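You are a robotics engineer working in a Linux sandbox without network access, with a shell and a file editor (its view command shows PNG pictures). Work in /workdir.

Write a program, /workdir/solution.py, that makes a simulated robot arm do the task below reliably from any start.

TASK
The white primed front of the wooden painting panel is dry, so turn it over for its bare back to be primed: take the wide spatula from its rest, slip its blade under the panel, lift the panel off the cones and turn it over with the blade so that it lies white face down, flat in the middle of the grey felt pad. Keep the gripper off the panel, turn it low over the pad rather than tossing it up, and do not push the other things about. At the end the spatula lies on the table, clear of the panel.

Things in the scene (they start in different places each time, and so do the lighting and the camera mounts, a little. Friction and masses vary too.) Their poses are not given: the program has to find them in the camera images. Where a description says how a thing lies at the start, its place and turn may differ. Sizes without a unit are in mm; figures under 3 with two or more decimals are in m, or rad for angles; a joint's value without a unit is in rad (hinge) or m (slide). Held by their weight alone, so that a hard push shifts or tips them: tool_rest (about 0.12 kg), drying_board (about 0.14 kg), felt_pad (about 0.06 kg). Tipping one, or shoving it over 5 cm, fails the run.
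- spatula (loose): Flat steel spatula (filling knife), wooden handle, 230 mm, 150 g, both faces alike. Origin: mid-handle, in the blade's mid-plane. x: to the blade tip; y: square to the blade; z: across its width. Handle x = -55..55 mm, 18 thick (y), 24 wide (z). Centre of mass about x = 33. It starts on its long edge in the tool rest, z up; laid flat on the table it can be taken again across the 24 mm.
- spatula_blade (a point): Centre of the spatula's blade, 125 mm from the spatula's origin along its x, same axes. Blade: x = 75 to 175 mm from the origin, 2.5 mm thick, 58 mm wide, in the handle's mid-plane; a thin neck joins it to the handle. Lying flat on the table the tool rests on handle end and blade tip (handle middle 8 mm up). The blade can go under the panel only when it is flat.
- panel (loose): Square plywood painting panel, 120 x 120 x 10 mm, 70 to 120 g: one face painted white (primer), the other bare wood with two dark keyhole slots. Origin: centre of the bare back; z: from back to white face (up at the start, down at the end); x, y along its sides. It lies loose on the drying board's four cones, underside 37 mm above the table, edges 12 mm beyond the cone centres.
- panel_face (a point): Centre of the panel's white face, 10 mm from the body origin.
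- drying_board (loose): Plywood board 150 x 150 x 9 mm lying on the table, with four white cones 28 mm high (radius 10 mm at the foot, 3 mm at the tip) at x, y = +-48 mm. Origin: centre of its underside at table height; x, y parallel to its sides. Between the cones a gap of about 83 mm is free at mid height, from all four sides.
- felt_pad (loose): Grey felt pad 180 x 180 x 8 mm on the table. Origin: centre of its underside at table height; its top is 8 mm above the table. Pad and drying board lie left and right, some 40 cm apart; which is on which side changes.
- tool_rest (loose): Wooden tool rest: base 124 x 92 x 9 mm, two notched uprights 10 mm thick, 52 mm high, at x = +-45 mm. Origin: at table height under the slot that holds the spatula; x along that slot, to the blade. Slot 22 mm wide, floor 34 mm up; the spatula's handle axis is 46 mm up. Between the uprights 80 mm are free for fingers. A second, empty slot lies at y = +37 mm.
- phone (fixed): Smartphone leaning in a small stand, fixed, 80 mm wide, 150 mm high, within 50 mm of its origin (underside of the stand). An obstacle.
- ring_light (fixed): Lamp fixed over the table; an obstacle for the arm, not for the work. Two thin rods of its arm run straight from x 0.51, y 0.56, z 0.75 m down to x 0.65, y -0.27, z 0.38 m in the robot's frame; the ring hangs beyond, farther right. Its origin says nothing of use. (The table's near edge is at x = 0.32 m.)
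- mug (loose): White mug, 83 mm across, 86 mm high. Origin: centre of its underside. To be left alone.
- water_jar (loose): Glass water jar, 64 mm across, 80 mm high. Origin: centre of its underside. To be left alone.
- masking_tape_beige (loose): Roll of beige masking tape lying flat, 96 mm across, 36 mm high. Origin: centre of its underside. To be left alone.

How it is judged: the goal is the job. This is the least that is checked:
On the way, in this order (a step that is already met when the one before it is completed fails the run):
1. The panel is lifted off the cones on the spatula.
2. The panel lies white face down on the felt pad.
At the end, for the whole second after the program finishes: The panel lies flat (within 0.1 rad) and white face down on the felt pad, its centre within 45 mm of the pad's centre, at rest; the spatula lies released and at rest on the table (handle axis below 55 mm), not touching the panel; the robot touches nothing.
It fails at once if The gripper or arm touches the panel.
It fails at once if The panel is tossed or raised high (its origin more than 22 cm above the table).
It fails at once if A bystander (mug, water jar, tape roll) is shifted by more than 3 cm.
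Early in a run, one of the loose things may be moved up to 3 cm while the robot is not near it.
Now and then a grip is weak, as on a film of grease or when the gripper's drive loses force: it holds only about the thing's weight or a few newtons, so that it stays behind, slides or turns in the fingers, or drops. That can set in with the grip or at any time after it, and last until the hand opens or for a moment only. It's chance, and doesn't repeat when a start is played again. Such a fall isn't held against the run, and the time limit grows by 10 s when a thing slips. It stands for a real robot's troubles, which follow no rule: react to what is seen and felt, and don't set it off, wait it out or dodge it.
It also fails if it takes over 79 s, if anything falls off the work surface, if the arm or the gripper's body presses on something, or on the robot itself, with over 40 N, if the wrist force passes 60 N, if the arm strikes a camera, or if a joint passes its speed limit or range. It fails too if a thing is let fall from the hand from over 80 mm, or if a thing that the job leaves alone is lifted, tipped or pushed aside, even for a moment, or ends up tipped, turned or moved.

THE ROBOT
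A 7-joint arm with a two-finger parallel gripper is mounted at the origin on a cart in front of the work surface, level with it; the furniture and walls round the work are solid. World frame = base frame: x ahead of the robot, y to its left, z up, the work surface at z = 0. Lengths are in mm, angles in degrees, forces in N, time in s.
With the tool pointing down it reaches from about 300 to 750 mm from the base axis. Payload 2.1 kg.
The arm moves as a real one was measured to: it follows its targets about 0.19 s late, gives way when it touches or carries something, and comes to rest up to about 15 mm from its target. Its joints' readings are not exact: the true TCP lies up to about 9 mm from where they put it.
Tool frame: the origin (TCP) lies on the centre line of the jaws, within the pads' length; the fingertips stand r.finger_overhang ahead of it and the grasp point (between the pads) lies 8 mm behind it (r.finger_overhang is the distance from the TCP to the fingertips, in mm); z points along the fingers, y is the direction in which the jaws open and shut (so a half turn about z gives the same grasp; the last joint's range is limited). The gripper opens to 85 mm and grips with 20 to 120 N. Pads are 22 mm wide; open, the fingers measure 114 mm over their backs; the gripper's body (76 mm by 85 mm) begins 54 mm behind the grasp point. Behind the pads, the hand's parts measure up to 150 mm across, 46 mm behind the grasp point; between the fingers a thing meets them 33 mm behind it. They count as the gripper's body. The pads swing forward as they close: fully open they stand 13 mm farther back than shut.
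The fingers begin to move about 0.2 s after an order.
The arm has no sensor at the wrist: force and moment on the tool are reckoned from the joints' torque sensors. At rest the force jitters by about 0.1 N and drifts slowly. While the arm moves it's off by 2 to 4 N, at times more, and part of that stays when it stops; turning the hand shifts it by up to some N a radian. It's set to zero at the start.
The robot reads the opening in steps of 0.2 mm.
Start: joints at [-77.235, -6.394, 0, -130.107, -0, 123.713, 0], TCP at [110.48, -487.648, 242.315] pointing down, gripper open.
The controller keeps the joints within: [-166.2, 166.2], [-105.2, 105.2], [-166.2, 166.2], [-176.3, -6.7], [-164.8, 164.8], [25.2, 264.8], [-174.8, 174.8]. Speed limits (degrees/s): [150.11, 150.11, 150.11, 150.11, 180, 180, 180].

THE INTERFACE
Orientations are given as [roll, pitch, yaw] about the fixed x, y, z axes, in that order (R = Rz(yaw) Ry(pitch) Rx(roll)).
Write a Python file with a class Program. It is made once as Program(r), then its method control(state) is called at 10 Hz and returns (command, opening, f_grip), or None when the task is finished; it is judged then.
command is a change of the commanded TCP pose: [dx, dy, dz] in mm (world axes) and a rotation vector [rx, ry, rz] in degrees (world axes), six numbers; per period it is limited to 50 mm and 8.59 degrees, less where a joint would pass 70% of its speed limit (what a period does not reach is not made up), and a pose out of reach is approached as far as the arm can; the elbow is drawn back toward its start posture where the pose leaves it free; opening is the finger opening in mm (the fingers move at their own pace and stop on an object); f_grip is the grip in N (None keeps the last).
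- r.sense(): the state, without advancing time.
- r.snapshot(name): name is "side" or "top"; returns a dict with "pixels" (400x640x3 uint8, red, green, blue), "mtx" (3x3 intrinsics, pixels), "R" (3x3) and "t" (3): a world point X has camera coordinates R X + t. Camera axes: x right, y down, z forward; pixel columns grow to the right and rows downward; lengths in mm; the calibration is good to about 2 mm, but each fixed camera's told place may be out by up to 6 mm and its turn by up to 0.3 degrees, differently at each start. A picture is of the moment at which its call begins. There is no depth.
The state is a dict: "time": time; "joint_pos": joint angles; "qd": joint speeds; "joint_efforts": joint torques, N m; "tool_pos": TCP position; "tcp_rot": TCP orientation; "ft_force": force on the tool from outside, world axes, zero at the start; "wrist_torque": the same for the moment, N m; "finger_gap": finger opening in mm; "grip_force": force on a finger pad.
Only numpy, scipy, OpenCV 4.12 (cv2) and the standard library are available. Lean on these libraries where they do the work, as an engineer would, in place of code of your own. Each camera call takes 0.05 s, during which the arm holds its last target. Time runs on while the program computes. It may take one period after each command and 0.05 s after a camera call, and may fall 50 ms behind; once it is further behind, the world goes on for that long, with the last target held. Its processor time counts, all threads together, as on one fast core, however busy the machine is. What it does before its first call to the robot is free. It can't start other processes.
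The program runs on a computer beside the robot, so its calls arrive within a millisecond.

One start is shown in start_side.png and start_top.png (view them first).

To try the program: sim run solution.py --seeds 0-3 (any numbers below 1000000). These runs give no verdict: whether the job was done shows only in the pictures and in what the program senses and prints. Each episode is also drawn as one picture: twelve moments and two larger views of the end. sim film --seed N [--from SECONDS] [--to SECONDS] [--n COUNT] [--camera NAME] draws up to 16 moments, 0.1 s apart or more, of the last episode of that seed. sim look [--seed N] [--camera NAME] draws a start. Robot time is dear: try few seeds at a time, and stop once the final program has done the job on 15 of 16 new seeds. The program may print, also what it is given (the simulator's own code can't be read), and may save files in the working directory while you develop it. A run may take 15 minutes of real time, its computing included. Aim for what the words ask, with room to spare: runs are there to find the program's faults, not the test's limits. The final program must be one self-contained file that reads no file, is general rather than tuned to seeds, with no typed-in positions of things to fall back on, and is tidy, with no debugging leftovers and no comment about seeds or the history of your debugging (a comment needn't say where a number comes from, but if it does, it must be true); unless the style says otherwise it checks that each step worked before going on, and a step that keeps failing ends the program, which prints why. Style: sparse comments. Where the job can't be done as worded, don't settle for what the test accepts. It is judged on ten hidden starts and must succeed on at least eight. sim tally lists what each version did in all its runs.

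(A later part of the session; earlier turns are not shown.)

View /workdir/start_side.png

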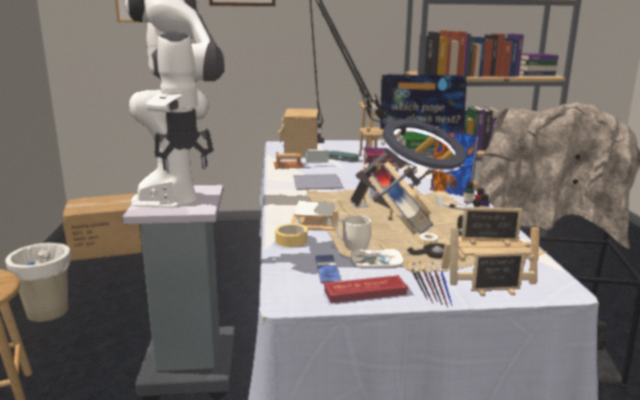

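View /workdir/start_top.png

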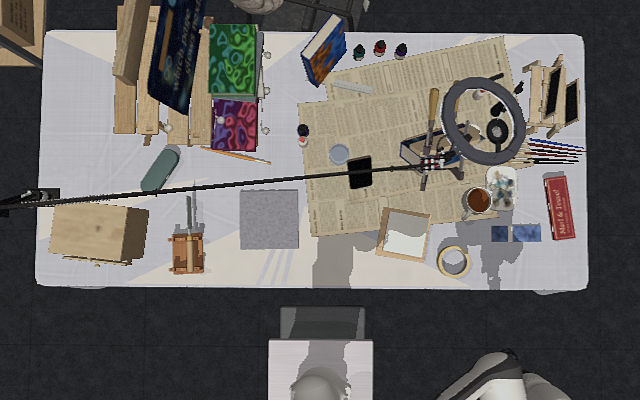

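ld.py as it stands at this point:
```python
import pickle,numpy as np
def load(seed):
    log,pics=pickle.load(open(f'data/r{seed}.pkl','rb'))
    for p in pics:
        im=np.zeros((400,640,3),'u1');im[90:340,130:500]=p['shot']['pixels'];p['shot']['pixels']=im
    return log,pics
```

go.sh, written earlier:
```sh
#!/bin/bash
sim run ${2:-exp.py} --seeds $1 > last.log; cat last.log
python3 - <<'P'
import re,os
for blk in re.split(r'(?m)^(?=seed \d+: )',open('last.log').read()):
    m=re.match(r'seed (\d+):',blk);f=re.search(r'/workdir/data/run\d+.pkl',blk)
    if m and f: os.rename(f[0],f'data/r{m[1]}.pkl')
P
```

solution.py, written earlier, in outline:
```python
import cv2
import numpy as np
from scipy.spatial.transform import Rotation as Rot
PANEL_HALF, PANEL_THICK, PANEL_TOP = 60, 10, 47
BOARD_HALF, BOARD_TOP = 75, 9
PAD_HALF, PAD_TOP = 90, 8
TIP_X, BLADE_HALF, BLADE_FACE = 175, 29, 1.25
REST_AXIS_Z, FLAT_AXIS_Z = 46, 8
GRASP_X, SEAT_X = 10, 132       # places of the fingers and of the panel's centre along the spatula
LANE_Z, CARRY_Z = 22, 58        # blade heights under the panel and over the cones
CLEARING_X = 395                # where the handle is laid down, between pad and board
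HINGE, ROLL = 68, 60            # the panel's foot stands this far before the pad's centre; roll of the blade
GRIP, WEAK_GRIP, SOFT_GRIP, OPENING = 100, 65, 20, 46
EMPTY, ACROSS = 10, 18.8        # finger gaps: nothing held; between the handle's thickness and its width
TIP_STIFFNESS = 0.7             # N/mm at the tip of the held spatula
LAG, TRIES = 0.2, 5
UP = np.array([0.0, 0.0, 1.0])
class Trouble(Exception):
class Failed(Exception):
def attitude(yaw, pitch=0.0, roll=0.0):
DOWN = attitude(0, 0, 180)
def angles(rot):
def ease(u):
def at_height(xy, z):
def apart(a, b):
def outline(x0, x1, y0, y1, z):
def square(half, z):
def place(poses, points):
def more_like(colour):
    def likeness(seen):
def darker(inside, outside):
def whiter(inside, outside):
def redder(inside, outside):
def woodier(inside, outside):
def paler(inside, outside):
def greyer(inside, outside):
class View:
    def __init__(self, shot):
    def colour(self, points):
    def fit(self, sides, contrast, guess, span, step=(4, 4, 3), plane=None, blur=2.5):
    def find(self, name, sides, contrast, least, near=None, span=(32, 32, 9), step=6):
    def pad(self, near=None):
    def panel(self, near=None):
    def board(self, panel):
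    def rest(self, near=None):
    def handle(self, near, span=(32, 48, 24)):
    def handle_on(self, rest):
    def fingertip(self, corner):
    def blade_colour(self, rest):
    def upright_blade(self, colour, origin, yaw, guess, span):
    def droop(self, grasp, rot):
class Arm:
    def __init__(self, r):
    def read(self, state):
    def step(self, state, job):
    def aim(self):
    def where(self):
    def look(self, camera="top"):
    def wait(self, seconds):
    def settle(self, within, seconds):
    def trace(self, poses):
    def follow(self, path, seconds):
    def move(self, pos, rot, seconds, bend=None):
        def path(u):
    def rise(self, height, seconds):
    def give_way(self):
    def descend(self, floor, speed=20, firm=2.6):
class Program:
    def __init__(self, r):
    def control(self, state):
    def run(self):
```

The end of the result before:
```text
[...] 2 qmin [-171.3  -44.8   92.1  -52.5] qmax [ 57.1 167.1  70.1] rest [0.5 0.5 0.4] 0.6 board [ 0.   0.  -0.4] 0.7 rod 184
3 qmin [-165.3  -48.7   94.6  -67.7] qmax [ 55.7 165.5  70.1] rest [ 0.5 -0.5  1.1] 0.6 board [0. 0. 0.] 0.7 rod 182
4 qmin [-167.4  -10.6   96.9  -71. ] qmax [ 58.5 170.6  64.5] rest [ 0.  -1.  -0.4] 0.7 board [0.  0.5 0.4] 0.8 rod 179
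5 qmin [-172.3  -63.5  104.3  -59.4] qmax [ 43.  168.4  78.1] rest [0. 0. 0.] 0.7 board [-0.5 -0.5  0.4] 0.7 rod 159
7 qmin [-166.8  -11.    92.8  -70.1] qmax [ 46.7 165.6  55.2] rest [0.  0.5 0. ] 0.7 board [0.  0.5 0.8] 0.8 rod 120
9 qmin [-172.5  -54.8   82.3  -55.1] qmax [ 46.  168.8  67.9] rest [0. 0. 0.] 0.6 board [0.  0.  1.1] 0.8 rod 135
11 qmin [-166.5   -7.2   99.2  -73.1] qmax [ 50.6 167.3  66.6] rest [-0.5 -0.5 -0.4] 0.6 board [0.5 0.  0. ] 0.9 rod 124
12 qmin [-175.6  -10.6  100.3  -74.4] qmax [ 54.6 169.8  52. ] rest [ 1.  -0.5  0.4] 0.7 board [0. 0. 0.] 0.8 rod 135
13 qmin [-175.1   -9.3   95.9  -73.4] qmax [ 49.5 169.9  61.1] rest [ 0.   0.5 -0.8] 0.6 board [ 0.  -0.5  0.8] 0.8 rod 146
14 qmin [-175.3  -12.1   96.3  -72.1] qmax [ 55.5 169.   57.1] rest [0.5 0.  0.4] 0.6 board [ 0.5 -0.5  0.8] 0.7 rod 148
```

```bash
cd /workdir; python3 - <<'E'
from ld import *
np.set_printoptions(precision=0,suppress=True,linewidth=200)
for s in (12,13,14,9):
    log,_=load(s);last=-9
    for l in log:
        if l['joint_pos'][3]<-172 and l['time']-last>.35 and l['time']<50: last=l['time'];print(s,'%.1f'%l['time'],l['tag'],l['tool_pos'],'r%.0f'%np.hypot(*l['tool_pos'][:2]),l['tcp_rot'],'%.1f'%l['joint_pos'][3])
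E
mkdir -p looks; for s in $(seq 200 239); do f=$(sim look --seed $s --camera top | sed 's/picture: //'); cp $f looks/$s.png; done; cp start_top.png looks/start.png; python3 - <<'E'
import glob,pickle,cv2
from solution import *
np.set_printoptions(precision=0,suppress=True,linewidth=200)
c=pickle.load(open('data/s15.pkl','rb'))['top'];f0=View.fit;sc=[]
def fit(*a,**k):
    r=f0(*a,**k);sc.append(round(float(r[1]),2));return r
View.fit=fit
for f in sorted(glob.glob('looks/*.png')):
    im=cv2.imread(f);sc.clear()
    v=View(dict(c,pixels=im[...,::-1].copy()))
    try: r,p,n=v.rest(),v.pad(),v.panel();b=v.board(n);print(f,im.shape[:2],r,p,n,b-n,sc)
    except Trouble as e: print(f,im.shape,e,sc)
E
```

```text
12 24.7 scoop [279. 104.  37.] r297 [180.   2. -28.] -172.8
12 25.1 scoop [227. 148.  49.] r270 [180.   6. -24.] -175.3
12 25.5 scoop [206. 156.  56.] r258 [180.   8. -13.] -175.6
12 25.9 scoop [186. 169.  51.] r251 [180.   9.   4.] -175.4
12 26.4 scoop [186. 174.  44.] r255 [180.  10.  15.] -173.7
12 26.8 scoop [189. 173.  42.] r256 [180.  10.  16.] -173.7
12 27.2 scoop [190. 172.  38.] r257 [180.   9.  16.] -173.7
12 27.6 scoop [190. 172.  31.] r256 [180.   9.  16.] -173.7
12 27.9 scoop [190. 172.  29.] r257 [180.   9.  16.] -173.6
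12 28.4 scoop [193. 172.  37.] r258 [180.   9.  16.] -173.5
12 28.7 scoop [194. 173.  52.] r260 [179.   9.  15.] -173.5
12 29.2 scoop [191. 172.  55.] r257 [179.   8.  15.] -174.1
12 29.7 scoop [201. 175.  49.] r266 [180.   6.  15.] -174.6
12 30.1 scoop [206. 179.  43.] r273 [-180.    4.   15.] -174.6
12 30.5 scoop [219. 180.  37.] r284 [180.   2.  16.] -174.6
12 30.9 scoop [233. 181.  25.] r295 [179.  -1.  16.] -174.4
12 35.6 recover [232. 190.  25.] r299 [180.  -0.  15.] -173.8
12 36.0 recover [211. 175.  41.] r274 [179.   3.  16.] -175.4
12 36.4 recover [195. 168.  49.] r258 [179.   7.  15.] -174.9
12 36.8 recover [189. 172.  44.] r256 [-180.    9.   10.] -174.3
12 37.2 recover [199. 169.  50.] r261 [180.   9.  -8.] -174.3
12 37.6 recover [231. 140.  53.] r270 [-180.    6.  -24.] -174.9
12 38.0 recover [278.  94.  39.] r294 [179.   2. -28.] -173.0
13 23.8 scoop [280. 101.  40.] r297 [180.   3. -27.] -172.4
13 24.1 scoop [255. 128.  43.] r285 [180.   4. -19.] -173.8
13 24.6 scoop [240. 142.  42.] r279 [180.   5.  -4.] -174.0
13 25.0 scoop [239. 142.  36.] r278 [180.   6.   9.] -173.1
13 27.4 scoop [248. 144.  29.] r286 [180.   4.  11.] -172.6
13 27.8 scoop [244. 139.  39.] r281 [180.   3.  11.] -175.0
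13 28.2 scoop [249. 145.  37.] r288 [180.   1.  11.] -175.1
13 28.6 scoop [251. 145.  28.] r290 [180.   0.  11.] -175.1
13 29.1 scoop [265. 146.  27.] r302 [180.  -1.  11.] -174.0
14 37.0 scoop [250. 161.  38.] r297 [180.   3. -36.] -172.9
14 37.4 scoop [210. 193.  42.] r285 [-180.    3.  -31.] -175.1
14 37.7 scoop [184. 211.  42.] r280 [-180.    4.  -21.] -175.3
14 38.2 scoop [174. 217.  40.] r278 [-180.    5.   -5.] -174.6
14 38.6 scoop [174. 221.  33.] r281 [180.   6.   1.] -172.9
14 39.0 scoop [175. 220.  32.] r281 [180.   6.   2.] -172.8
14 39.4 scoop [172. 218.  28.] r278 [180.   7.   2.] -172.7
14 39.8 scoop [175. 220.  21.] r281 [180.   6.   2.] -172.5
14 40.1 scoop [177. 220.  20.] r282 [180.   6.   2.] -172.5
14 40.5 scoop [180. 223.  23.] r286 [-180.    5.    2.] -172.5
14 40.9 scoop [180. 222.  32.] r285 [-180.    5.    2.] -173.3
14 41.2 scoop [175. 220.  39.] r281 [180.   3.   2.] -174.9
14 41.6 scoop [185. 215.  38.] r284 [180.   2.   2.] -175.0
14 42.0 scoop [187. 216.  31.] r286 [180.   1.   2.] -174.9
14 42.4 scoop [198. 219.  29.] r295 [180.  -0.   2.] -174.2
14 42.8 scoop [208. 219.  26.] r302 [180.  -1.   2.] -173.4
14 48.5 turn_over [301.  72.  59.] r309 [-180.   -0.    1.] -172.8
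14 48.9 turn_over [305.  23.  48.] r306 [-179.   -1.    0.] -173.9
9 28.6 scoop [ 254. -175.   26.] r308 [-180.   -0.  -13.] -172.3
9 29.0 scoop [ 256. -177.   29.] r311 [-180.   -1.  -13.] -172.5
looks/200.png (400, 640) [441. 434.  -3.] [522. 106. -12.] [ 458. -274.  -12.] [-1.  0.  2.] [0.65, 0.76, 0.67, 0.66]
looks/201.png (400, 640) [394. 375.   8.] [ 438. -241.    0.] [462. 216.  10.] [ 2.  4. -2.] [0.63, 0.63, 0.62, 0.73]
looks/202.png (400, 640) [466. 324.   6.] [551. 172.  -6.] [ 484. -263.   -1.] [ 0. -2.  2.] [0.63, 0.87, 0.83, 0.67]
looks/203.png (400, 640) [416. 354.  -2.] [ 499. -192.    6.] [573. 220. -12.] [ 4. -2. -1.] [0.56, 0.79, 0.71, 0.8]
looks/204.png (400, 640) [434. 424. -12.] [ 490. -186.    1.] [514. 262.  -3.] [3. 0. 0.] [0.59, 0.88, 0.75, 0.83]
looks/205.png (400, 640) [437. 342.   0.] [ 482. -212.    7.] [541. 209.  -3.] [ 3. -1.  3.] [0.58, 0.91, 0.73, 0.85]
looks/206.png (400, 640) [460. 399.  -3.] [ 481. -199.   14.] [429. 246.  22.] [-1.  1. -1.] [0.51, 0.66, 0.71, 0.72]
looks/207.png (400, 640) [411. 435.   5.] [ 462. -151.    7.] [434. 283.  11.] [-4.  2.  2.] [0.58, 0.84, 0.77, 0.8]
looks/208.png (400, 640) [441. 396.   0.] [478. 244.  10.] [ 460. -159.   12.] [2. 4. 2.] [0.6, 0.83, 0.71, 0.57]
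looks/209.png (400, 640) [430. 338. -26.] [464. 112.  -2.] [ 414. -305.    7.] [2. 4. 3.] [0.52, 0.84, 0.7, 0.69]
looks/210.png (400, 640) [520. 332.  -8.] [455. 179.  -6.] [ 448. -218.   18.] [ 2. -2. -3.] [0.63, 0.87, 0.78, 0.73]
looks/211.png (400, 640) [430. 370.   2.] [ 481. -232.   -6.] [482. 175.  -7.] [-4. -2.  2.] [0.62, 0.8, 0.75, 0.8]
looks/212.png (400, 640) [482. 280.   1.] [467. 114.   4.] [ 422. -303.    8.] [-2.  1.  0.] [0.49, 0.81, 0.6, 0.74]
looks/213.png (400, 640) [432. 407.   7.] [ 479. -158.   24.] [430. 233.  19.] [ 2. -1.  0.] [0.58, 0.65, 0.76, 0.82]
looks/214.png (400, 640) [436. 309.  12.] [ 432. -256.    4.] [460. 160.  -7.] [ 1. -2. -0.] [0.55, 0.79, 0.71, 0.78]
looks/215.png (400, 640) [506. 377.  10.] [561. 178.   2.] [ 452. -209.   -9.] [ 3. -2. -2.] [0.57, 0.73, 0.8, 0.69]
looks/216.png (400, 640) [498. 268. -13.] [ 528. -300.    0.] [541.  77.  -3.] [0. 0. 1.] [0.55, 0.8, 0.78, 0.72]
looks/217.png (400, 640) [485. 366.  -5.] [454. 193.  21.] [ 480. -178.   16.] [-2.  4.  0.] [0.55, 0.87, 0.72, 0.56]
looks/218.png (400, 640) [445. 375.   6.] [ 486. -224.   -4.] [564. 154.  -3.] [-2.  2.  0.] [0.53, 0.82, 0.76, 0.76]
looks/219.png (400, 640) [469. 379.  10.] [ 505. -250.  -18.] [626. 103. -19.] [ 4.  4. -4.] [0.56, 0.57, 0.69, 0.65]
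looks/220.png (400, 640) [434. 388.  18.] [486. 184.  12.] [ 467. -214.   -2.] [ 2. -0.  0.] [0.51, 0.78, 0.7, 0.56]
looks/221.png (400, 640) [398. 406.  15.] [ 502. -147.    8.] [478. 280.  19.] [ 4.  3. -2.] [0.5, 0.7, 0.71, 0.79]
looks/222.png (400, 640) [397. 387.  14.] [ 469. -197.   16.] [412. 232.   6.] [ 2. -1. -2.] [0.45, 0.73, 0.72, 0.7]
looks/223.png (400, 640) [398. 287. -12.] [542. 127. -20.] [ 448. -284.   -1.] [-2. -1. -1.] [0.56, 0.8, 0.76, 0.6]
looks/224.png (400, 640) [392. 387.  -4.] [481. 232.  -4.] [ 472. -161.   16.] [-4.  0. -2.] [0.49, 0.82, 0.82, 0.57]
looks/225.png (400, 640) [449. 425.  -8.] [464. 192.   2.] [ 476. -242.   -1.] [-4. -2. -2.] [0.62, 0.87, 0.8, 0.75]
looks/226.png (400, 640) [463. 351.  12.] [519. 192.   4.] [ 508. -241.    3.] [-3.  0.  2.] [0.56, 0.76, 0.79, 0.59]
looks/227.png (400, 640) [403. 446.  -0.] [ 468. -124.    4.] [422. 273.  20.] [ 0. -0. -0.] [0.49, 0.8, 0.72, 0.77]
looks/228.png (400, 640) [449. 427.  -6.] [469. 148.  -7.] [ 446. -313.   -1.] [-2. -1. -2.] [0.48, 0.86, 0.83, 0.72]
looks/229.png (400, 640) [505. 323. -11.] [ 484. -225.   -9.] [499. 179.  -7.] [ 3.  2. -2.] [0.65, 0.82, 0.71, 0.78]
looks/230.png (400, 640) [431. 335.   8.] [ 455. -269.   -2.] [528. 164. -17.] [4. 0. 0.] [0.66, 0.88, 0.87, 0.86]
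looks/231.png (400, 640) [490. 297. -10.] [ 461. -272.    4.] [520. 132.  13.] [-4.  2. -2.] [0.57, 0.75, 0.73, 0.71]
looks/232.png (400, 640) [411. 351. -12.] [539.  54.  -2.] [ 425. -315.   -3.] [-2. -0.  0.] [0.62, 0.68, 0.67, 0.72]
looks/233.png (400, 640) [449. 416.  -4.] [ 426. -226.   10.] [422. 188.  10.] [-4.  0.  0.] [0.54, 0.86, 0.74, 0.74]
looks/234.png (400, 640) [483. 329. -13.] [567. 171.   4.] [ 535. -248.   14.] [-4. -2. -2.] [0.6, 0.77, 0.69, 0.58]
looks/235.png (400, 640) [407. 472.  -9.] [461. 209.   1.] [ 441. -232.    4.] [-4.  0. -2.] [0.51, 0.87, 0.71, 0.61]
looks/236.png (400, 640) [394. 367.   8.] [504. 203.  -3.] [ 458. -235.   -6.] [-2.  0.  2.] [0.61, 0.72, 0.75, 0.7]
looks/237.png (400, 640) [446. 363.   7.] [543. 169. -13.] [ 482. -258.  -14.] [-2.  0.  2.] [0.63, 0.82, 0.8, 0.7]
looks/238.png (400, 640) [445. 377.   2.] [514. 119.  -4.] [ 439. -270.  -15.] [-3. -1.  2.] [0.58, 0.87, 0.79, 0.74]
looks/239.png (400, 640) [451. 410.   4.] [ 449. -208.   -7.] [555. 203. -15.] [-2. -0.  2.] [0.64, 0.81, 0.75, 0.81]
looks/start.png (400, 640) [406. 418.   2.] [509. 186.   0.] [ 460. -228.  -11.] [-1.  2.  1.] [0.59, 0.78, 0.71, 0.67]
```

```bash
cd /workdir && cat -n solution.py | sed -n 1,380p
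```

```bash
cd /workdir && cat -n solution.py | sed -n 380,800p; cat dev.py go.sh
```

```text
     1	"""Turn the painting panel over onto the felt pad with the spatula.
     2	
     3	The spatula is taken from its rest, laid flat and taken again from above. Its blade lifts the panel
     4	off the cones, stands it on one edge on the pad and tips it over.
     5	Units are mm, degrees, N and s. A planar pose is (x, y, yaw) as the top camera sees it.
     6	"""
     7	import cv2
     8	import numpy as np
     9	from scipy.spatial.transform import Rotation as Rot
    10	
    11	cv2.setNumThreads(1)
    12	
    13	PANEL_HALF, PANEL_THICK, PANEL_TOP = 60, 10, 47
    14	BOARD_HALF, BOARD_TOP = 75, 9
    15	PAD_HALF, PAD_TOP = 90, 8
    16	TIP_X, BLADE_HALF, BLADE_FACE = 175, 29, 1.25
    17	REST_AXIS_Z, FLAT_AXIS_Z = 46, 8
    18	
    19	GRASP_X, SEAT_X = 10, 132       # places of the fingers and of the panel's centre along the spatula
    20	LANE_Z, CARRY_Z = 22, 58        # blade heights under the panel and over the cones
    21	CLEARING_X = 395                # where the handle is laid down, between pad and board
    22	HINGE, ROLL = 68, 60            # the panel's foot stands this far before the pad's centre; roll of the blade
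    23	GRIP, WEAK_GRIP, SOFT_GRIP, OPENING = 100, 65, 20, 46
    24	EMPTY, ACROSS = 10, 18.8        # finger gaps: nothing held; between the handle's thickness and its width
    25	TIP_STIFFNESS = 0.7             # N/mm at the tip of the held spatula
    26	LAG, TRIES = 0.2, 5
    27	
    28	UP = np.array([0.0, 0.0, 1.0])
    29	
    30	
    31	class Trouble(Exception):
    32	    """A step went wrong but can be tried again."""
    33	
    34	
    35	class Failed(Exception):
    36	    """The job cannot go on."""
    37	
    38	
    39	def attitude(yaw, pitch=0.0, roll=0.0):
    40	    return Rot.from_euler("xyz", [roll, pitch, yaw], degrees=True)
    41	
    42	
    43	DOWN = attitude(0, 0, 180)
    44	
    45	
    46	def angles(rot):
    47	    return rot.as_euler("xyz", degrees=True)
    48	
    49	
    50	def ease(u):
    51	    u = np.clip(u, 0, 1)
    52	    return u * u * (3 - 2 * u)
    53	
    54	
    55	def at_height(xy, z):
    56	    return np.array([xy[0], xy[1], z], float)
    57	
    58	
    59	def apart(a, b):
    60	    return np.hypot(a[0] - b[0], a[1] - b[1])
    61	
    62	
    63	def outline(x0, x1, y0, y1, z):
    64	    """The sides of a rectangle as (start, end, outward normal)."""
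    65	    return [((x0, y0, z), (x1, y0, z), (0, -1, 0)), ((x0, y1, z), (x1, y1, z), (0, 1, 0)),
    66	            ((x1, y0, z), (x1, y1, z), (1, 0, 0)), ((x0, y0, z), (x0, y1, z), (-1, 0, 0))]
    67	
    68	
    69	def square(half, z):
    70	    return outline(-half, half, -half, half, z)
    71	
    72	
    73	def place(poses, points):
    74	    """Body points placed at each of N planar poses, as (N, ..., 3)."""
    75	    poses, points = np.atleast_2d(poses).astype(np.float32), np.asarray(points, np.float32)
    76	    x, y, yaw = poses.T.reshape((3, -1) + (1,) * (points.ndim - 1))
    77	    c, s = np.cos(np.radians(yaw)), np.sin(np.radians(yaw))
    78	    px, py, pz = np.moveaxis(points, -1, 0)
    79	    return np.stack([x + c * px - s * py, y + s * px + c * py, pz + 0 * x], -1)
    80	
    81	
    82	# Contrasts between the Lab colours just inside and just outside an outline, from -1 to 1.
    83	
    84	def more_like(colour):
    85	    def likeness(seen):
    86	        return np.exp(-np.sum(((seen - colour) / np.float32([14, 7, 7])) ** 2, -1))
    87	    return lambda inside, outside: likeness(inside) - likeness(outside)
    88	
    89	
    90	def darker(inside, outside):
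    91	    return np.tanh((outside - inside)[..., 0] / 50)
    92	
    93	
    94	def whiter(inside, outside):
    95	    return np.tanh((inside - outside) @ np.float32([0.5, 0, -1]) / 20)
    96	
    97	
    98	def redder(inside, outside):
    99	    return np.tanh((inside - outside) @ np.float32([0, 1, 0.5]) / 25)
   100	
   101	
   102	def woodier(inside, outside):
   103	    d = inside - outside
   104	    return np.tanh((d[..., 2] + 0.4 * np.abs(d[..., 0])) / 15) * (inside[..., 1] < 0.4 * inside[..., 2])
   105	
   106	
   107	def paler(inside, outside):
   108	    return np.tanh((inside - outside) @ np.float32([0.5, -1, 0]) / 15) * (inside[..., 2] > 12)
   109	
   110	
   111	def greyer(inside, outside):
   112	    d = outside - inside
   113	    return np.tanh((np.maximum(d[..., 0], 0) + np.maximum(d[..., 2], 0)) / 15) * (inside[..., 2] < 11)
   114	
   115	
   116	class View:
   117	    """A picture in Lab colours, looked up by world points."""
   118	
   119	    def __init__(self, shot):
   120	        self.eye = -shot["R"].T @ shot["t"]
   121	        self.camera = (shot["mtx"] @ np.column_stack([shot["R"], shot["t"]])).astype(np.float32)
   122	        lab = cv2.cvtColor(shot["pixels"], cv2.COLOR_RGB2Lab) * np.float32([100 / 255, 1, 1])
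   123	        self.lab = cv2.GaussianBlur(lab - np.float32([0, 128, 128]), (0, 0), 0.6)
   124	
   125	    def colour(self, points):
   126	        q = points.reshape(-1, 3).astype(np.float32) @ self.camera[:, :3].T + self.camera[:, 3]
   127	        uv = (q[:, :2] / q[:, 2:]).reshape(len(points), -1, 2)
   128	        return cv2.remap(self.lab, uv, None, cv2.INTER_LINEAR, borderMode=cv2.BORDER_REPLICATE).reshape(points.shape)
   129	
   130	    def fit(self, sides, contrast, guess, span, step=(4, 4, 3), plane=None, blur=2.5):
   131	        """The planar pose within span of guess whose outline shows the best contrast, and that contrast."""
   132	        start, end, normal = (np.array(v, float)[:, None] for v in zip(*sides))
   133	        best, span, step = (np.array(v, float) for v in (guess, span, step))
   134	        free = span > 0
   135	        while True:
   136	            axes = [np.arange(-n, n + 1) * d for n, d in zip(np.round(span / step), step)]
   137	            poses = best + np.stack(np.meshgrid(*axes), -1).reshape(-1, 3)
   138	            line = start + (end - start) * np.linspace(0.1, 0.9, 4 if len(poses) > 5000 else 10)[:, None]
   139	            reach = np.clip(step[0], blur, 8)
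   140	            scores = []
   141	            for batch in np.array_split(poses, len(poses) // 5000 + 1):
   142	                points = place(batch, [line - reach * normal, line + reach * normal])
   143	                if plane is not None:
   144	                    points = plane[0] + points @ plane[1].as_matrix().T
   145	                seen = self.colour(points)
   146	                scores.append(contrast(seen[:, 0], seen[:, 1]).mean((1, 2)))
   147	            scores = np.concatenate(scores)
   148	            best = poses[scores.argmax()]
   149	            if step[0] < 0.8:
   150	                return best, scores.max()
   151	            span, step = step * free, step / 2
   152	
   153	    def find(self, name, sides, contrast, least, near=None, span=(32, 32, 9), step=6):
   154	        """A thing's pose, sought near a guess or else all over the near part of the table."""
   155	        if near is None:
   156	            pose, score = self.fit(sides, contrast, (495, 60, 0), (135, 450, 40), (step, step, 8))
   157	        else:
   158	            pose, score = self.fit(sides, contrast, near, span)
   159	        if score < least:
   160	            raise Trouble(f"the {name} is not seen")
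   161	        return pose
   162	
   163	    def pad(self, near=None):
   164	        return self.find("pad", square(PAD_HALF, PAD_TOP), greyer, 0.35, near, step=10)
   165	
   166	    def panel(self, near=None):
   167	        return self.find("panel on the cones", square(PANEL_HALF, PANEL_TOP), whiter, 0.35, near)
   168	
   169	    def board(self, panel):
   170	        return self.find("drying board", square(BOARD_HALF, BOARD_TOP), woodier, 0.35, panel, (12, 12, 9))
   171	
   172	    def rest(self, near=None):
   173	        return self.find("tool rest", outline(-62, 62, -27.5, 64.5, 9), redder, 0.25, near, step=9)
   174	
   175	    def handle(self, near, span=(32, 48, 24)):
   176	        return self.find("spatula", outline(-55, 55, -12, 12, 12), woodier, 0.52, near, span)
   177	
   178	    def handle_on(self, rest):
   179	        """The line of the handle where it crosses the rest; None if it does not."""
   180	        pose, score = self.fit(outline(-42, 42, -10, 10, 57)[:2], paler, rest, (0, 56, 30), blur=6)
   181	        return pose if score > 0.42 else None
   182	
   183	    def fingertip(self, corner):
   184	        """Where the end of the shut fingers, pointing to the left, is seen."""
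   185	        pose = self.find("gripper", outline(-11, 11, -22, 0, corner[2])[1:], darker, 0.25,
   186	                         at_height(corner, 0), (24, 24, 0))
   187	        return pose[:2]
   188	
   189	    def blade_colour(self, rest):
   190	        middle = [(x, 0, REST_AXIS_Z + z) for x in range(105, 150, 10) for z in (-6, 2, 10)]
   191	        return np.median(self.colour(place(rest, middle))[0], 0)
   192	
   193	    def upright_blade(self, colour, origin, yaw, guess, span):
   194	        """Shift along, shift up and tilt of the blade, standing on edge, about the fingers."""
   195	        sides = outline(75 - GRASP_X, TIP_X - GRASP_X, -BLADE_HALF, BLADE_HALF, 0)
   196	        return self.fit(sides, more_like(colour), guess, span, plane=(origin, attitude(yaw, 0, 90)), blur=8)[0]
   197	
   198	    def droop(self, grasp, rot):
   199	        """By how much the held handle dips from its expected attitude; 0 if it is not made out."""
   200	        across = np.cross(rot.apply([1, 0, 0]), grasp - self.eye)
   201	        across /= np.linalg.norm(across)
   202	        dips = np.arange(-6.0, 32)
   203	        along = (rot * Rot.from_euler("y", dips, degrees=True)).apply([1, 0, 0])
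   204	        stations = np.r_[-56:-19:6, 20:41:4]
   205	        shifts = np.arange(-22.5, 23, 1.5)
   206	        lab = self.colour(grasp + along[:, None, None] * stations[:, None] + shifts[:, None, None] * across)
   207	        wood = lab[..., 1] + lab[..., 2]
   208	        bar = (wood[:, 9:-13] + wood[:, 13:-9]) / 2
   209	        score = (np.tanh((bar - wood[:, :-22]) / 25) + np.tanh((bar - wood[:, 22:]) / 25)).mean(-1).max(1) / 2
   210	        return dips[score.argmax()] if score.max() > 0.45 else 0.0
   211	
   212	
   213	class Arm:
   214	    """Tracks a goal pose; its motions are generators that yield once per control period."""
   215	
   216	    def __init__(self, r):
   217	        self.r = r
   218	        self.read(r.sense())
   219	        self.goal, self.goal_rot = self.pos, self.rot
   220	        self.trail = []
   221	        self.error, self.kick = np.zeros(6), np.zeros(6)
   222	        self.offset = np.zeros(3)       # the arm's reading minus the place as seen and felt
   223	        self.opening, self.grip = 0, SOFT_GRIP
   224	        self.watch = None
   225	
   226	    def read(self, state):
   227	        self.time, self.gap, self.pinch = state["time"], state["finger_gap"], state["grip_force"]
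   228	        self.pos, self.force = np.array(state["tool_pos"]), np.array(state["ft_force"])
   229	        self.rot = Rot.from_euler("xyz", state["tcp_rot"], degrees=True)
   230	
   231	    def step(self, state, job):
   232	        self.read(state)
   233	        self.trail = self.trail[-4:] + [(self.time, self.goal, self.goal_rot)]
   234	        times, goals, rots = zip(*self.trail)
   235	        behind = np.hstack([np.array(goals) - self.pos,
   236	                            (Rot.concatenate(rots) * self.rot.inv()).as_rotvec(degrees=True)])
   237	        last, self.error = self.error, np.array([np.interp(self.time - LAG, times, e) for e in behind.T])
   238	        speed = np.linalg.norm(goals[-1] - goals[0]) / 0.4
   239	        next(job)
   240	        advance = np.r_[self.goal - goals[-1], (self.goal_rot * rots[-1].inv()).as_rotvec(degrees=True)]
   241	        slack = np.repeat([1.0, 0.15], 3) * (speed < 2)     # no wind-up against the joints' friction
   242	        drift = self.error - np.clip(self.error, -slack, slack)
   243	        correction = np.interp(speed, (60, 250), (0.25, 0.06)) * drift + 0.4 * (self.error - last) + self.kick
   244	        self.kick = np.zeros(6)
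   245	        return advance + correction, self.opening, self.grip
   246	
   247	    def aim(self):
   248	        return self.goal - self.offset
   249	
   250	    def where(self):
   251	        return self.pos - self.offset
   252	
   253	    def look(self, camera="top"):
   254	        return View(self.r.snapshot(camera))
   255	
   256	    def wait(self, seconds):
   257	        for _ in range(round(seconds * 10)):
   258	            yield
   259	
   260	    def settle(self, within, seconds):
   261	        yield from self.wait(0.2)
   262	        for _ in range(round(seconds * 10)):
   263	            if np.linalg.norm(self.goal - self.pos) < within:
   264	                return
   265	            yield
   266	
   267	    def trace(self, poses):
   268	        free = self.force
   269	        for pos, rot in poses:
   270	            if self.watch:
   271	                self.watch()
   272	            if np.linalg.norm(self.force - free) > 15 and np.linalg.norm(self.force) > 15:
   273	                self.give_way()
   274	                raise Trouble("the hand ran into something")
   275	            self.goal, self.goal_rot = pos + self.offset, rot
   276	            yield
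   277	
   278	    def follow(self, path, seconds):
   279	        steps = int(np.ceil(seconds * 10))
   280	        yield from self.trace(path(i / steps) for i in range(1, steps + 1))
   281	
   282	    def move(self, pos, rot, seconds, bend=None):
   283	        start, start_rot, end = self.aim(), self.goal_rot, np.array(pos, float)
   284	        bend = (start + end) / 2 if bend is None else np.array(bend, float)
   285	        turn = (rot * start_rot.inv()).as_rotvec()
   286	
   287	        def path(u):
   288	            u = ease(u)
   289	            return (1 - u) ** 2 * start + 2 * u * (1 - u) * bend + u * u * end, Rot.from_rotvec(u * turn) * start_rot
   290	        yield from self.follow(path, seconds)
   291	
   292	    def rise(self, height, seconds):
   293	        yield from self.move(self.aim() + height * UP, self.goal_rot, seconds)
   294	
   295	    def give_way(self):
   296	        self.goal = self.pos
   297	        self.trail = [(self.time, self.goal, self.goal_rot)]
   298	
   299	    def descend(self, floor, speed=20, firm=2.6):
   300	        """Go down until something pushes back, and return that force; 0 if the floor comes first."""
   301	        forces = [self.force[2]] * 2
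   302	        while self.where()[2] > floor:
   303	            self.goal = self.goal - speed / 10 * UP
   304	            yield
   305	            forces.append(self.force[2])
   306	            before, push = np.array(forces[-2:]) - np.median(forces[:-2])
   307	            if push > firm + 2.4 or (push > firm and before > firm - 1):
   308	                self.goal = at_height(self.goal, self.pos[2])
   309	                self.trail = [(self.time, self.goal, self.goal_rot)]
   310	                self.kick[2] = 4
   311	                return push
   312	        return 0.0
   313	
   314	
   315	class Program:
   316	    def __init__(self, r):
   317	        self.arm = Arm(r)
   318	        self.overhang = r.finger_overhang
   319	        self.panel_on = "cones"
   320	        self.spatula = "in its rest"
   321	        self.handle = None      # about where the spatula was let go or lost
   322	        self.held = None        # the hand's position and attitude on the flat spatula
   323	        self.side_shift = None  # how far things appear shifted in the side camera
   324	        self.crumbs = []        # hand poses that lead back out of a tight place
   325	        self.periods, self.suspect, self.misses = 0, False, 0
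   326	        self.job = self.run()
   327	
   328	    def control(self, state):
   329	        try:
   330	            return self.arm.step(state, self.job)
   331	        except StopIteration:
   332	            return None
   333	
   334	    def run(self):
   335	        try:
   336	            yield from self.survey()
   337	            for _ in range(TRIES):
   338	                try:
   339	                    yield from self.work()
   340	                    return
   341	                except Trouble as why:
   342	                    print(f"{self.arm.time:.1f} s: {why}")
   343	                    yield from self.recover()
   344	            raise Failed(f"still not done after {TRIES} tries")
   345	        except (Trouble, Failed) as why:
   346	            print(f"Giving up: {why}")
   347	
   348	    def work(self):
   349	        if self.spatula == "in its rest":
   350	            yield from self.fetch()
   351	        elif self.spatula == "lost":
   352	            yield from self.retrieve()
   353	        if self.panel_on != "pad":
   354	            yield from self.take_flat()
   355	            if self.panel_on == "cones":
   356	                yield from self.scoop()
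   357	            yield from self.turn_over()
   358	            yield from self.put_down()
   359	        yield from self.check_end()
   360	
   361	    def survey(self):
   362	        """Find the things, then show the fingers to the camera to tie the arm's readings to it."""
   363	        arm = self.arm
   364	        view = arm.look()
   365	        self.rest, self.pad, self.panel = view.rest(), view.pad(), view.panel()
   366	        self.side = np.sign(self.pad[1] - self.panel[1])
   367	        yield from arm.move((CLEARING_X, self.clearing()[1], 140), attitude(0, 0, 45) * DOWN, 2.4, (420, -400, 240))
   368	        yield from arm.wait(0.3)
   369	        corner = arm.pos + arm.rot.apply([0, -7, self.overhang])
   370	        arm.offset[:2] = corner[:2] - arm.look().fingertip(corner)
   371	
   372	    def clearing(self):
   373	        return np.array([CLEARING_X, (self.pad[1] + self.panel[1]) / 2 - 6 * self.side, 0.0])
   374	
   375	    def fetch(self):
   376	        """Take the spatula from its rest and lay it flat."""
   377	        arm = self.arm
   378	        arm.opening = 60
   379	        yield from arm.move((self.rest[0] - 40, self.rest[1] - 170, 140), attitude(0, 0, 15) * DOWN, 1.3)
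   380	        self.rest = arm.look().rest(self.rest)
```

```text
   380	        self.rest = arm.look().rest(self.rest)
   381	        yaw = self.rest[2]
   382	        grasp = place(self.rest, (GRASP_X, 0, REST_AXIS_Z))[0].astype(float)
   383	        view = arm.look("side")
   384	        steel = view.blade_colour(self.rest)
   385	        standing = view.upright_blade(steel, grasp, yaw, (0, 0, 0), (20, 20, 0))
   386	        self.side_shift = np.array([standing[0], 0, standing[1]])
   387	        yield from arm.move(grasp + 38 * UP, attitude(yaw) * DOWN, 1.3, grasp + 80 * UP)
   388	        yield from arm.settle(4, 0.5)
   389	        yield from arm.move(grasp, arm.goal_rot, 0.9)
   390	        yield from arm.settle(2.5, 0.7)
   391	        self.spatula, self.handle = "lost", self.rest
   392	        yield from self.close()
   393	        taken = arm.where()
   394	        for height in (16, 28):
   395	            yield from arm.rise(height, 0.6)
   396	            yield from arm.wait(0.2)
   397	            seen = arm.look("side").upright_blade(steel, grasp + arm.where() - taken, yaw, standing, (4, 16, 36))
   398	            sag = standing[1] - seen[1] - np.radians(seen[2]) * (125 - GRASP_X)
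   399	            if arm.gap < EMPTY or arm.pinch < WEAK_GRIP or sag > 11:
   400	                if arm.gap > EMPTY and arm.where()[2] - taken[2] > 30:
   401	                    yield from arm.move(grasp + 6 * UP, arm.goal_rot, 1.2)
   402	                    yield from arm.wait(0.3)
   403	                raise Trouble("the spatula did not come up with the hand")
   404	        yield from self.lay_flat()
   405	
   406	    def close(self):
   407	        arm = self.arm
   408	        for _ in range(3):
   409	            arm.grip = SOFT_GRIP
   410	            for arm.opening in range(40, 12, -4):
   411	                yield
   412	            arm.opening = 0
   413	            yield
   414	            arm.grip = GRIP
   415	            yield from arm.wait(0.5)
   416	            if arm.gap < EMPTY:
   417	                self.misses += 1
   418	                raise Trouble("the fingers missed the handle")
   419	            if arm.pinch > WEAK_GRIP:
   420	                return
   421	            print(f"{arm.time:.1f} s: the grip is weak; taking hold again")
   422	            arm.opening = OPENING
   423	            yield from arm.wait(0.4)
   424	        raise Trouble("the grip stays weak")
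   425	
   426	    def retrieve(self):
   427	        """Pick up a spatula that slipped, wherever it came to lie, and lay it in the clearing."""
   428	        arm = self.arm
   429	        yield from arm.wait(0.2)
   430	        view = arm.look()
   431	        handle = None
   432	        if apart(self.handle, self.rest) < 150:
   433	            self.rest = view.rest(self.rest)
   434	            handle = view.handle_on(self.rest)
   435	        x, above, floor = GRASP_X, 82, 48 - 20 * self.misses
   436	        if handle is None:
   437	            handle, above, floor = view.handle(self.handle, (100, 120, 48)), 45, -10
   438	        self.handle = handle
   439	        if self.panel_on == "blade" or apart(handle, self.clearing()) < 50 and abs(handle[2]) < 15:
   440	            self.spatula = "flat"
   441	            return
   442	        panel = view.panel(self.panel) if self.panel_on == "cones" else self.pad
   443	        to_panel = attitude(handle[2]).inv().apply(at_height(panel - handle, 0))
   444	        if abs(to_panel[1]) < 120 and to_panel[0] > -110:
   445	            x = min(x, to_panel[0] - 125)
   446	            if x < -40:
   447	                raise Failed("the spatula lies too near the panel to be taken")
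   448	        yield from self.reach(handle, x, above)
   449	        if (yield from arm.descend(floor, 26)):
   450	            arm.goal = arm.goal + 4 * UP
   451	        yield from arm.wait(0.4)
   452	        yield from self.close()
   453	        arm.watch = self.watch_gap
   454	        if self.panel_on == "cones" and abs(to_panel[1]) < 100 and 0 < to_panel[0] < TIP_X + 75:
   455	            yield from arm.rise(8, 0.5)     # the blade is under the panel
   456	            back = attitude(handle[2]).apply([to_panel[0] - TIP_X - 75, 0, 0])
   457	            yield from arm.move(arm.aim() + back, arm.goal_rot, 1.6)
   458	        yield from arm.rise(60, 0.9)
   459	        yield from self.lay_flat()
   460	
   461	    def reach(self, handle, x, height):
   462	        arm = self.arm
   463	        arm.opening = OPENING
   464	        above = place(handle, (x, 0, height))[0].astype(float)
   465	        yield from arm.move(above, attitude(handle[2]) * DOWN, 1.2 + apart(above, arm.aim()) / 500, at_height(above, 125))
   466	        yield from arm.settle(4, 0.5)
   467	
   468	    def lay_flat(self):
   469	        """Carry the spatula to the clearing; an upright one is set down leaning, so that it settles on its face."""
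   470	        arm = self.arm
   471	        spot = self.clearing() + (GRASP_X, 0, 0)
   472	        upright = arm.gap < ACROSS
   473	        high = 110 if apart(spot, arm.aim()) < 200 else 150 if self.side > 0 else 185     # room for the blade to sag
   474	        arm.watch = self.watch_gap
   475	        yield from arm.move(spot + (high - 25) * UP, DOWN, 1.9, at_height(arm.aim(), high + 60))
   476	        yield from arm.move(spot + (42 if upright else 28) * UP, attitude(0, 0, -28 * self.side * upright) * DOWN, 1.3)
   477	        yield from arm.wait(0.3)
   478	        yield from self.set_down(32 if upright else 20)
   479	
   480	    def watch_gap(self):
   481	        if self.arm.gap < EMPTY:
   482	            self.spatula, self.handle, self.held = "lost", self.under_hand(), None
   483	            raise Trouble("the spatula was dropped")
   484	
   485	    def watch_grip(self):
   486	        self.watch_gap()
   487	        arm = self.arm
   488	        if self.crumbs and self.crumb_distance() > 7:
   489	            self.crumbs.append((arm.aim(), arm.goal_rot))
   490	        self.periods += 1
   491	        if arm.pinch < WEAK_GRIP:
   492	            raise Trouble("the grip went weak")
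   493	        if self.periods % 3 and not self.suspect:
   494	            return
   495	        grasp, rot = self.spatula_at(self.held[0][0])
   496	        roll = abs(angles(rot)[0])
   497	        if 22 < roll < 42:      # neither camera sees the handle well
   498	            return
   499	        camera, shift = ("side", self.side_shift) if roll <= 22 else ("top", 0)
   500	        dipped = arm.look(camera).droop(grasp + shift, rot) > 7
   501	        if dipped and self.suspect:
   502	            raise Trouble("the spatula turned in the fingers")
   503	        self.suspect = dipped
   504	
   505	    def crumb_distance(self):
   506	        pos, rot = self.crumbs[-1]
   507	        return np.linalg.norm(self.arm.aim() - pos) + 80 * (self.arm.goal_rot * rot.inv()).magnitude()
   508	
   509	    def start_crumbs(self):
   510	        self.crumbs = [(self.arm.aim(), self.arm.goal_rot)]
   511	
   512	    def under_hand(self):
   513	        yaw = angles(self.arm.rot)[2]
   514	        return at_height(self.arm.where() - attitude(yaw).apply([GRASP_X, 0, 0]), yaw)
   515	
   516	    def spatula_at(self, x):
   517	        """Where the held spatula's axis point x is, and the spatula's attitude."""
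   518	        at, turn = self.held
   519	        rot = self.arm.rot * turn.inv()
   520	        return self.arm.where() + rot.apply((x, 0, 0) - at), rot
   521	
   522	    def hand_for(self, point, rot, x):
   523	        """The hand pose that puts the spatula's axis point x at point."""
   524	        at, turn = self.held
   525	        return point + rot.apply(at - (x, 0, 0)), rot * turn
   526	
   527	    def set_down(self, highest):
   528	        """Lower the spatula to the table and let go. One that hangs askew is eased level on the way."""
   529	        arm = self.arm
   530	        arm.watch = None
   531	        yield from arm.descend(0)
   532	        if arm.where()[2] > highest:
   533	            arm.grip = SOFT_GRIP
   534	            yield from arm.descend(highest - 8, firm=6)
   535	        self.spatula, self.handle, self.held = "flat", self.under_hand(), None
   536	        arm.goal = arm.goal + 3 * UP
   537	        yield from self.let_go()
   538	
   539	    def let_go(self):
   540	        """Open, and draw the hand out of the top camera's way."""
   541	        arm = self.arm
   542	        arm.opening = OPENING
   543	        yield from arm.wait(0.6)
   544	        y = arm.aim()[1] + 110 * (-self.side if self.panel_on == "pad" else self.side)
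   545	        if self.spatula == "lost":
   546	            y = arm.aim()[1] - np.copysign(230, arm.aim()[1] - self.clearing()[1])
   547	        aside = np.array([335, y, 130])
   548	        yield from arm.move(aside, DOWN, 1.0 + apart(aside, arm.aim()) / 400, arm.aim() - arm.goal_rot.apply([0, 0, 120]))
   549	
   550	    def take_flat(self):
   551	        """Take the flat spatula from above, finding the table's height with the fingertips."""
   552	        arm = self.arm
   553	        yield from arm.wait(0.2)
   554	        self.spatula = "lost"
   555	        view = arm.look()
   556	        self.pad, self.handle = view.pad(self.pad), view.handle(self.handle)
   557	        if self.panel_on == "cones":
   558	            self.panel = view.panel(self.panel)
   559	            self.board = view.board(self.panel)
   560	        yield from self.reach(self.handle, GRASP_X, 28)
   561	        if not (yield from arm.descend(-10)) or arm.where()[2] > 23:
   562	            raise Trouble("the fingers did not reach the table beside the handle")
   563	        if self.panel_on == "cones":
   564	            arm.offset[2] = arm.pos[2] - (self.overhang - 2.7)      # half open, the pads stand a little back
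   565	        arm.goal = arm.goal + 4 * UP
   566	        yield from arm.wait(0.2)
   567	        yield from self.close()
   568	        arm.give_way()
   569	        if arm.gap < ACROSS:
   570	            yield from arm.rise(40, 0.7)
   571	            yield from self.lay_flat()
   572	            raise Trouble("the spatula stood on its edge")
   573	        level = attitude(angles(arm.rot)[2], 0.3)
   574	        at = level.inv().apply(arm.where() - at_height(self.handle, FLAT_AXIS_Z))
   575	        self.held = at * (1, 0, 1), level.inv() * arm.rot
   576	        self.crumbs, self.suspect, arm.watch = [], False, self.watch_grip
   577	
   578	    def scoop(self):
   579	        """Swing the blade in low before the board, feel for its height, slip it under the panel and lift."""
   580	        arm = self.arm
   581	        heading = self.board[2]
   582	        ahead = attitude(heading).apply([1, 0, 0])
   583	        centre = at_height(self.board, 0)
   584	        front, deepest = -BOARD_HALF - 9, ahead @ at_height(self.panel - self.board, 0) + TIP_X - SEAT_X
   585	        length = TIP_X - self.held[0][0]
   586	
   587	        def pose(hand, yaw, z, pitch=0.0):
   588	            pitch = max(pitch, np.clip((305 - np.hypot(*hand[:2])) / 4.3, 0, 12))    # keeps the wrist off the base
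   589	            return self.hand_for(at_height(hand + attitude(yaw).apply([length, 0, 0]), z), attitude(yaw, pitch), TIP_X)
   590	
   591	        def in_lane(depth, z=LANE_Z, pitch=0.0):
   592	            return pose(centre + (depth - length) * ahead, heading, z, pitch)
   593	
   594	        def swing(u):
   595	            yaw = start_yaw + (heading - start_yaw) * ease(u) + 34 * self.side * ease(1 - abs(2 * u - 1))
   596	            hand = start + (centre + (front - length) * ahead - start) * ease(u / 0.8)
   597	            return pose(hand, yaw, 24 - 14 * ease((u - 0.6) / 0.4), 7 * ease(u))
   598	
   599	        yield from arm.rise(24, 0.7)
   600	        self.start_crumbs()
   601	        start, start_yaw = arm.aim(), angles(arm.goal_rot)[2]
   602	        yield from arm.follow(swing, 2.8)
   603	        yield from arm.wait(0.3)
   604	
   605	        push = yield from arm.descend(arm.aim()[2] - 24, speed=14)
   606	        dip = np.degrees((self.spatula_at(TIP_X)[0][2] + min(push, 4.5) / TIP_STIFFNESS - BLADE_FACE) / length)
   607	        if not push or abs(dip) > 3.5:
   608	            raise Trouble("the blade's tip is not where it should be")
   609	        self.held = self.held[0], attitude(0, -dip) * self.held[1]
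   610	        yield from arm.move(*in_lane(front), 0.9)
   611	
   612	        def insertion():
   613	            depth, checks = front, [front + 24, front + 45]
   614	            while depth < deepest:
   615	                if checks and depth > checks[0]:
   616	                    checks.pop(0)
   617	                    self.check_unmoved()
   618	                astray = abs(arm.error[2] - np.radians(arm.error[4]) * length)
   619	                creep = np.interp(astray, (2, 4.5), (3, 0.6))
   620	                depth += np.interp(depth, (-PANEL_HALF - 2, -PANEL_HALF + 16, deepest - 25, deepest), (creep, 7, 7, 1.5))
   621	                yield in_lane(min(depth, deepest))
   622	        yield from arm.trace(insertion())
   623	        yield from arm.wait(0.2)
   624	        self.check_unmoved()
   625	        yield from arm.rise(CARRY_Z - LANE_Z, 1.3)
   626	        yield from arm.rise(0, 0.4)
   627	
   628	    def check_unmoved(self):
   629	        if apart(self.arm.look().panel(self.panel), self.panel) > 6:
   630	            raise Trouble("the blade pushed the panel")
   631	
   632	    def turn_over(self):
   633	        """Carry the panel to the pad, roll it onto its edge and push it past upright."""
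   634	        arm, side = self.arm, self.side
   635	        yaw = -side * np.clip((self.pad[0] - 490) / 4, -12, 20)     # come from the middle of the table
   636	        over = attitude(yaw).apply([0, side, 0])
   637	        foot = at_height(self.pad, PAD_TOP) - HINGE * over
   638	
   639	        if self.panel_on == "blade":
   640	            yield from arm.rise(24, 0.9)
   641	        start, start_rot = self.spatula_at(SEAT_X)
   642	        start_yaw, end = angles(start_rot)[2], foot - 30 * over
   643	
   644	        def carry(u):
   645	            early = end[0] < start[0]       # keep to the near side, away from the jar and the phone
   646	            x = start[0] + (end[0] - start[0]) * ease(u / 0.5 if early else u / 0.5 - 1)
   647	            y = start[1] + (end[1] - start[1]) * ease(u)
   648	            z = np.interp(abs(y - start[1]), (135, 225), (start[2], 30))
   649	            if abs(y - start[1]) > 12:
   650	                self.panel_on, self.crumbs = "blade", []
   651	            return self.hand_for(np.array([x, y, z]), attitude(start_yaw + (yaw - start_yaw) * ease(u)), SEAT_X)
   652	        yield from arm.follow(carry, 1.2 + apart(start, end) / 220)
   653	        yield from arm.wait(0.2)
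   654	
   655	        seat, rot = self.spatula_at(SEAT_X)
   656	        seen = arm.look().find("panel on the blade", square(PANEL_HALF, seat[2] + BLADE_FACE + PANEL_THICK), whiter,
   657	                               0.2, at_height(seat, yaw), (32, 24, 15))
   658	        along, across, _ = rot.inv().apply(at_height(seen, seat[2]) - seat)
   659	        overhang = PANEL_HALF + side * across - BLADE_HALF
   660	
   661	        def pose(roll, lean, reach, clear):
   662	            """The blade's lower edge lies against the panel's back, reach from its foot."""
   663	            edge = foot + clear * UP + attitude(yaw, 0, -side * lean).apply([0, -side * reach, -BLADE_FACE])
   664	            rot = attitude(yaw, 0, -side * roll)
   665	            return self.hand_for(edge + rot.apply([0, -side * BLADE_HALF, 0]), rot, SEAT_X + along)
   666	
   667	        def stand(u):
   668	            return pose(ROLL * ease(u), ROLL * ease(u), overhang, 14 - 16 * ease(u / 0.4))
   669	
   670	        def tip(u):
   671	            lean = ROLL + (110 - ROLL) * ease((u - 0.3) / 0.7)
   672	            if lean > 88:
   673	                arm.watch = None
   674	            return pose(ROLL, lean, overhang + (90 - overhang) * ease(u / 0.55), -2)
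   675	
   676	        yield from arm.move(*stand(0), 0.8)
   677	        self.start_crumbs()
   678	        yield from arm.follow(stand, 2.5)
   679	        yield from arm.follow(tip, 2.7)
   680	        yield from arm.wait(0.5)
   681	        self.panel_on, self.crumbs = "pad", []
   682	
   683	    def put_down(self):
   684	        arm = self.arm
   685	        arm.watch = self.watch_gap
   686	        pos, rot = self.hand_for(self.clearing() + 26 * UP, attitude(0, 2), 0)
   687	        seconds = 0.5 + max(apart(pos, arm.aim()) / 130, (rot * arm.goal_rot.inv()).magnitude() * 1.45)
   688	        yield from arm.move(pos, rot, seconds, at_height(pos, max(arm.aim()[2], pos[2])))
   689	        yield from arm.wait(0.2)
   690	        yield from self.set_down(20)
   691	
   692	    def check_end(self):
   693	        arm = self.arm
   694	        yield from arm.wait(0.4)
   695	        view = arm.look()
   696	        self.spatula = "lost"
   697	        view.handle(self.handle)
   698	        self.pad = view.pad(self.pad)
   699	        panel, score = view.fit(square(PANEL_HALF, PAD_TOP + PANEL_THICK), woodier, self.pad, (64, 64, 45), (5, 5, 5))
   700	        if score < 0.55:
   701	            raise Failed("the panel's bare back is not seen on the pad")
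   702	        print(f"The panel lies bare side up, {apart(panel, self.pad):.0f} mm from the middle of the pad.")
   703	
   704	    def recover(self):
   705	        """Back out the way the blade came, lay the spatula in the clearing and draw the hand away."""
   706	        arm = self.arm
   707	        arm.watch = self.watch_gap
   708	        try:
   709	            if self.held is not None:
   710	                yield from arm.trace(self.crumbs[::-1])
   711	                yield from self.put_down()
   712	                return
   713	        except Trouble as why:
   714	            print(f"{arm.time:.1f} s: {why}")
   715	            self.spatula, self.handle, self.held = "lost", self.under_hand(), None
   716	        arm.watch = None
   717	        if arm.opening == 0 or arm.aim()[2] < 100:
   718	            yield from self.let_go()

np.set_printoptions(precision=1, suppress=True)
_Base = Program; FAULT = None
class _R:
    def __init__(s, r, o): s.r, s.o, s.finger_overhang = r, o, r.finger_overhang
    def sense(s): return s.r.sense()
    def snapshot(s, n):
        st = s.r.sense(); d = s.r.snapshot(n); o = s.o
        if len(o._pics) < 210: o._pics.append(dict(name=n, shot=dict(d, pixels=d['pixels'][90:340, 130:500].copy()), st=st, tag=o._tag, held=o.held, offset=o.arm.offset.copy()))
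        return d
_notes = []
def _wrap(cls, name, fmt):
    f = getattr(cls, name)
    def g(*a, **k):
        r = f(*a, **k); _notes.append(fmt(a, r)); return r
    setattr(cls, name, g)
_wrap(View, "fit", lambda a, r: "%s%s%.2f" % (a[2].__name__[:4], r[0], r[1]))
_wrap(View, 'droop', lambda a, r: '%d' % r)
class Program(_Base):
    def __init__(s, r):
        s._log, s._pics, s._tag, s._t0, s._f, s._h = [], [], 'start', 0, 0, None; super().__init__(_R(r, s))
    def _save(s):
        import pickle, time
        fn = '/workdir/data/run%d.pkl' % time.time_ns(); pickle.dump((s._log, s._pics), open(fn, 'wb')); print(fn)
    def control(s, st):
        if s._f == 1 and FAULT[4]: st = dict(st, grip_force=100.)
        try: out = super().control(st)
        except Exception:
            import traceback; print(traceback.format_exc()); out = None
        g, names = s.job, []
        while g is not None and getattr(g, 'gi_frame', None) is not None: names.append(g.gi_code.co_name); g = g.gi_yieldfrom
        tag = ([n for n in names if hasattr(_Base, n)] or ['end'])[-1]
        if s.held is not None and s._h is not None and s.held is not s._h: _notes.append('DIP%.1f' % np.degrees((s._h[1] * s.held[1].inv()).as_rotvec()[1]))
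        s._h = s.held
        if tag != s._tag:
            if _notes: print('  %.1f' % s._t0, s._tag, ' '.join(_notes)); _notes.clear()
            s._tag, s._t0 = tag, st['time']
        a = s.arm
        if FAULT and out is not None:
            if s._f == 0 and tag == FAULT[0] and st['time'] - s._t0 > FAULT[1]: s._f, s._ft = 1, st['time']; print('FAULT at', st['time'])
            if s._f == 1:
                if out[1] > 30 or st['time'] - s._ft > FAULT[2] + 0.4: s._f = 2
                elif st['time'] - s._ft < FAULT[2]: out = out[0], FAULT[3], out[2]
        s._log.append(dict(st, goal=a.goal.copy(), err=a.error.copy(), op=a.opening, tag=tag))
        if out is None or st['time'] > 88: s._save(); return None
        return out
#!/bin/bash
sim run ${2:-exp.py} --seeds $1 > last$1.log; cat last$1.log
python3 - last$1.log <<'P'
import re,os,sys
for blk in re.split(r'(?m)^(?=seed \d+: )',open(sys.argv[1]).read()):
    m=re.match(r'seed (\d+):',blk);f=re.search(r'/workdir/data/run\d+.pkl',blk)
    if m and f: os.rename(f[0],f'data/r{m[1]}.pkl')
P
```

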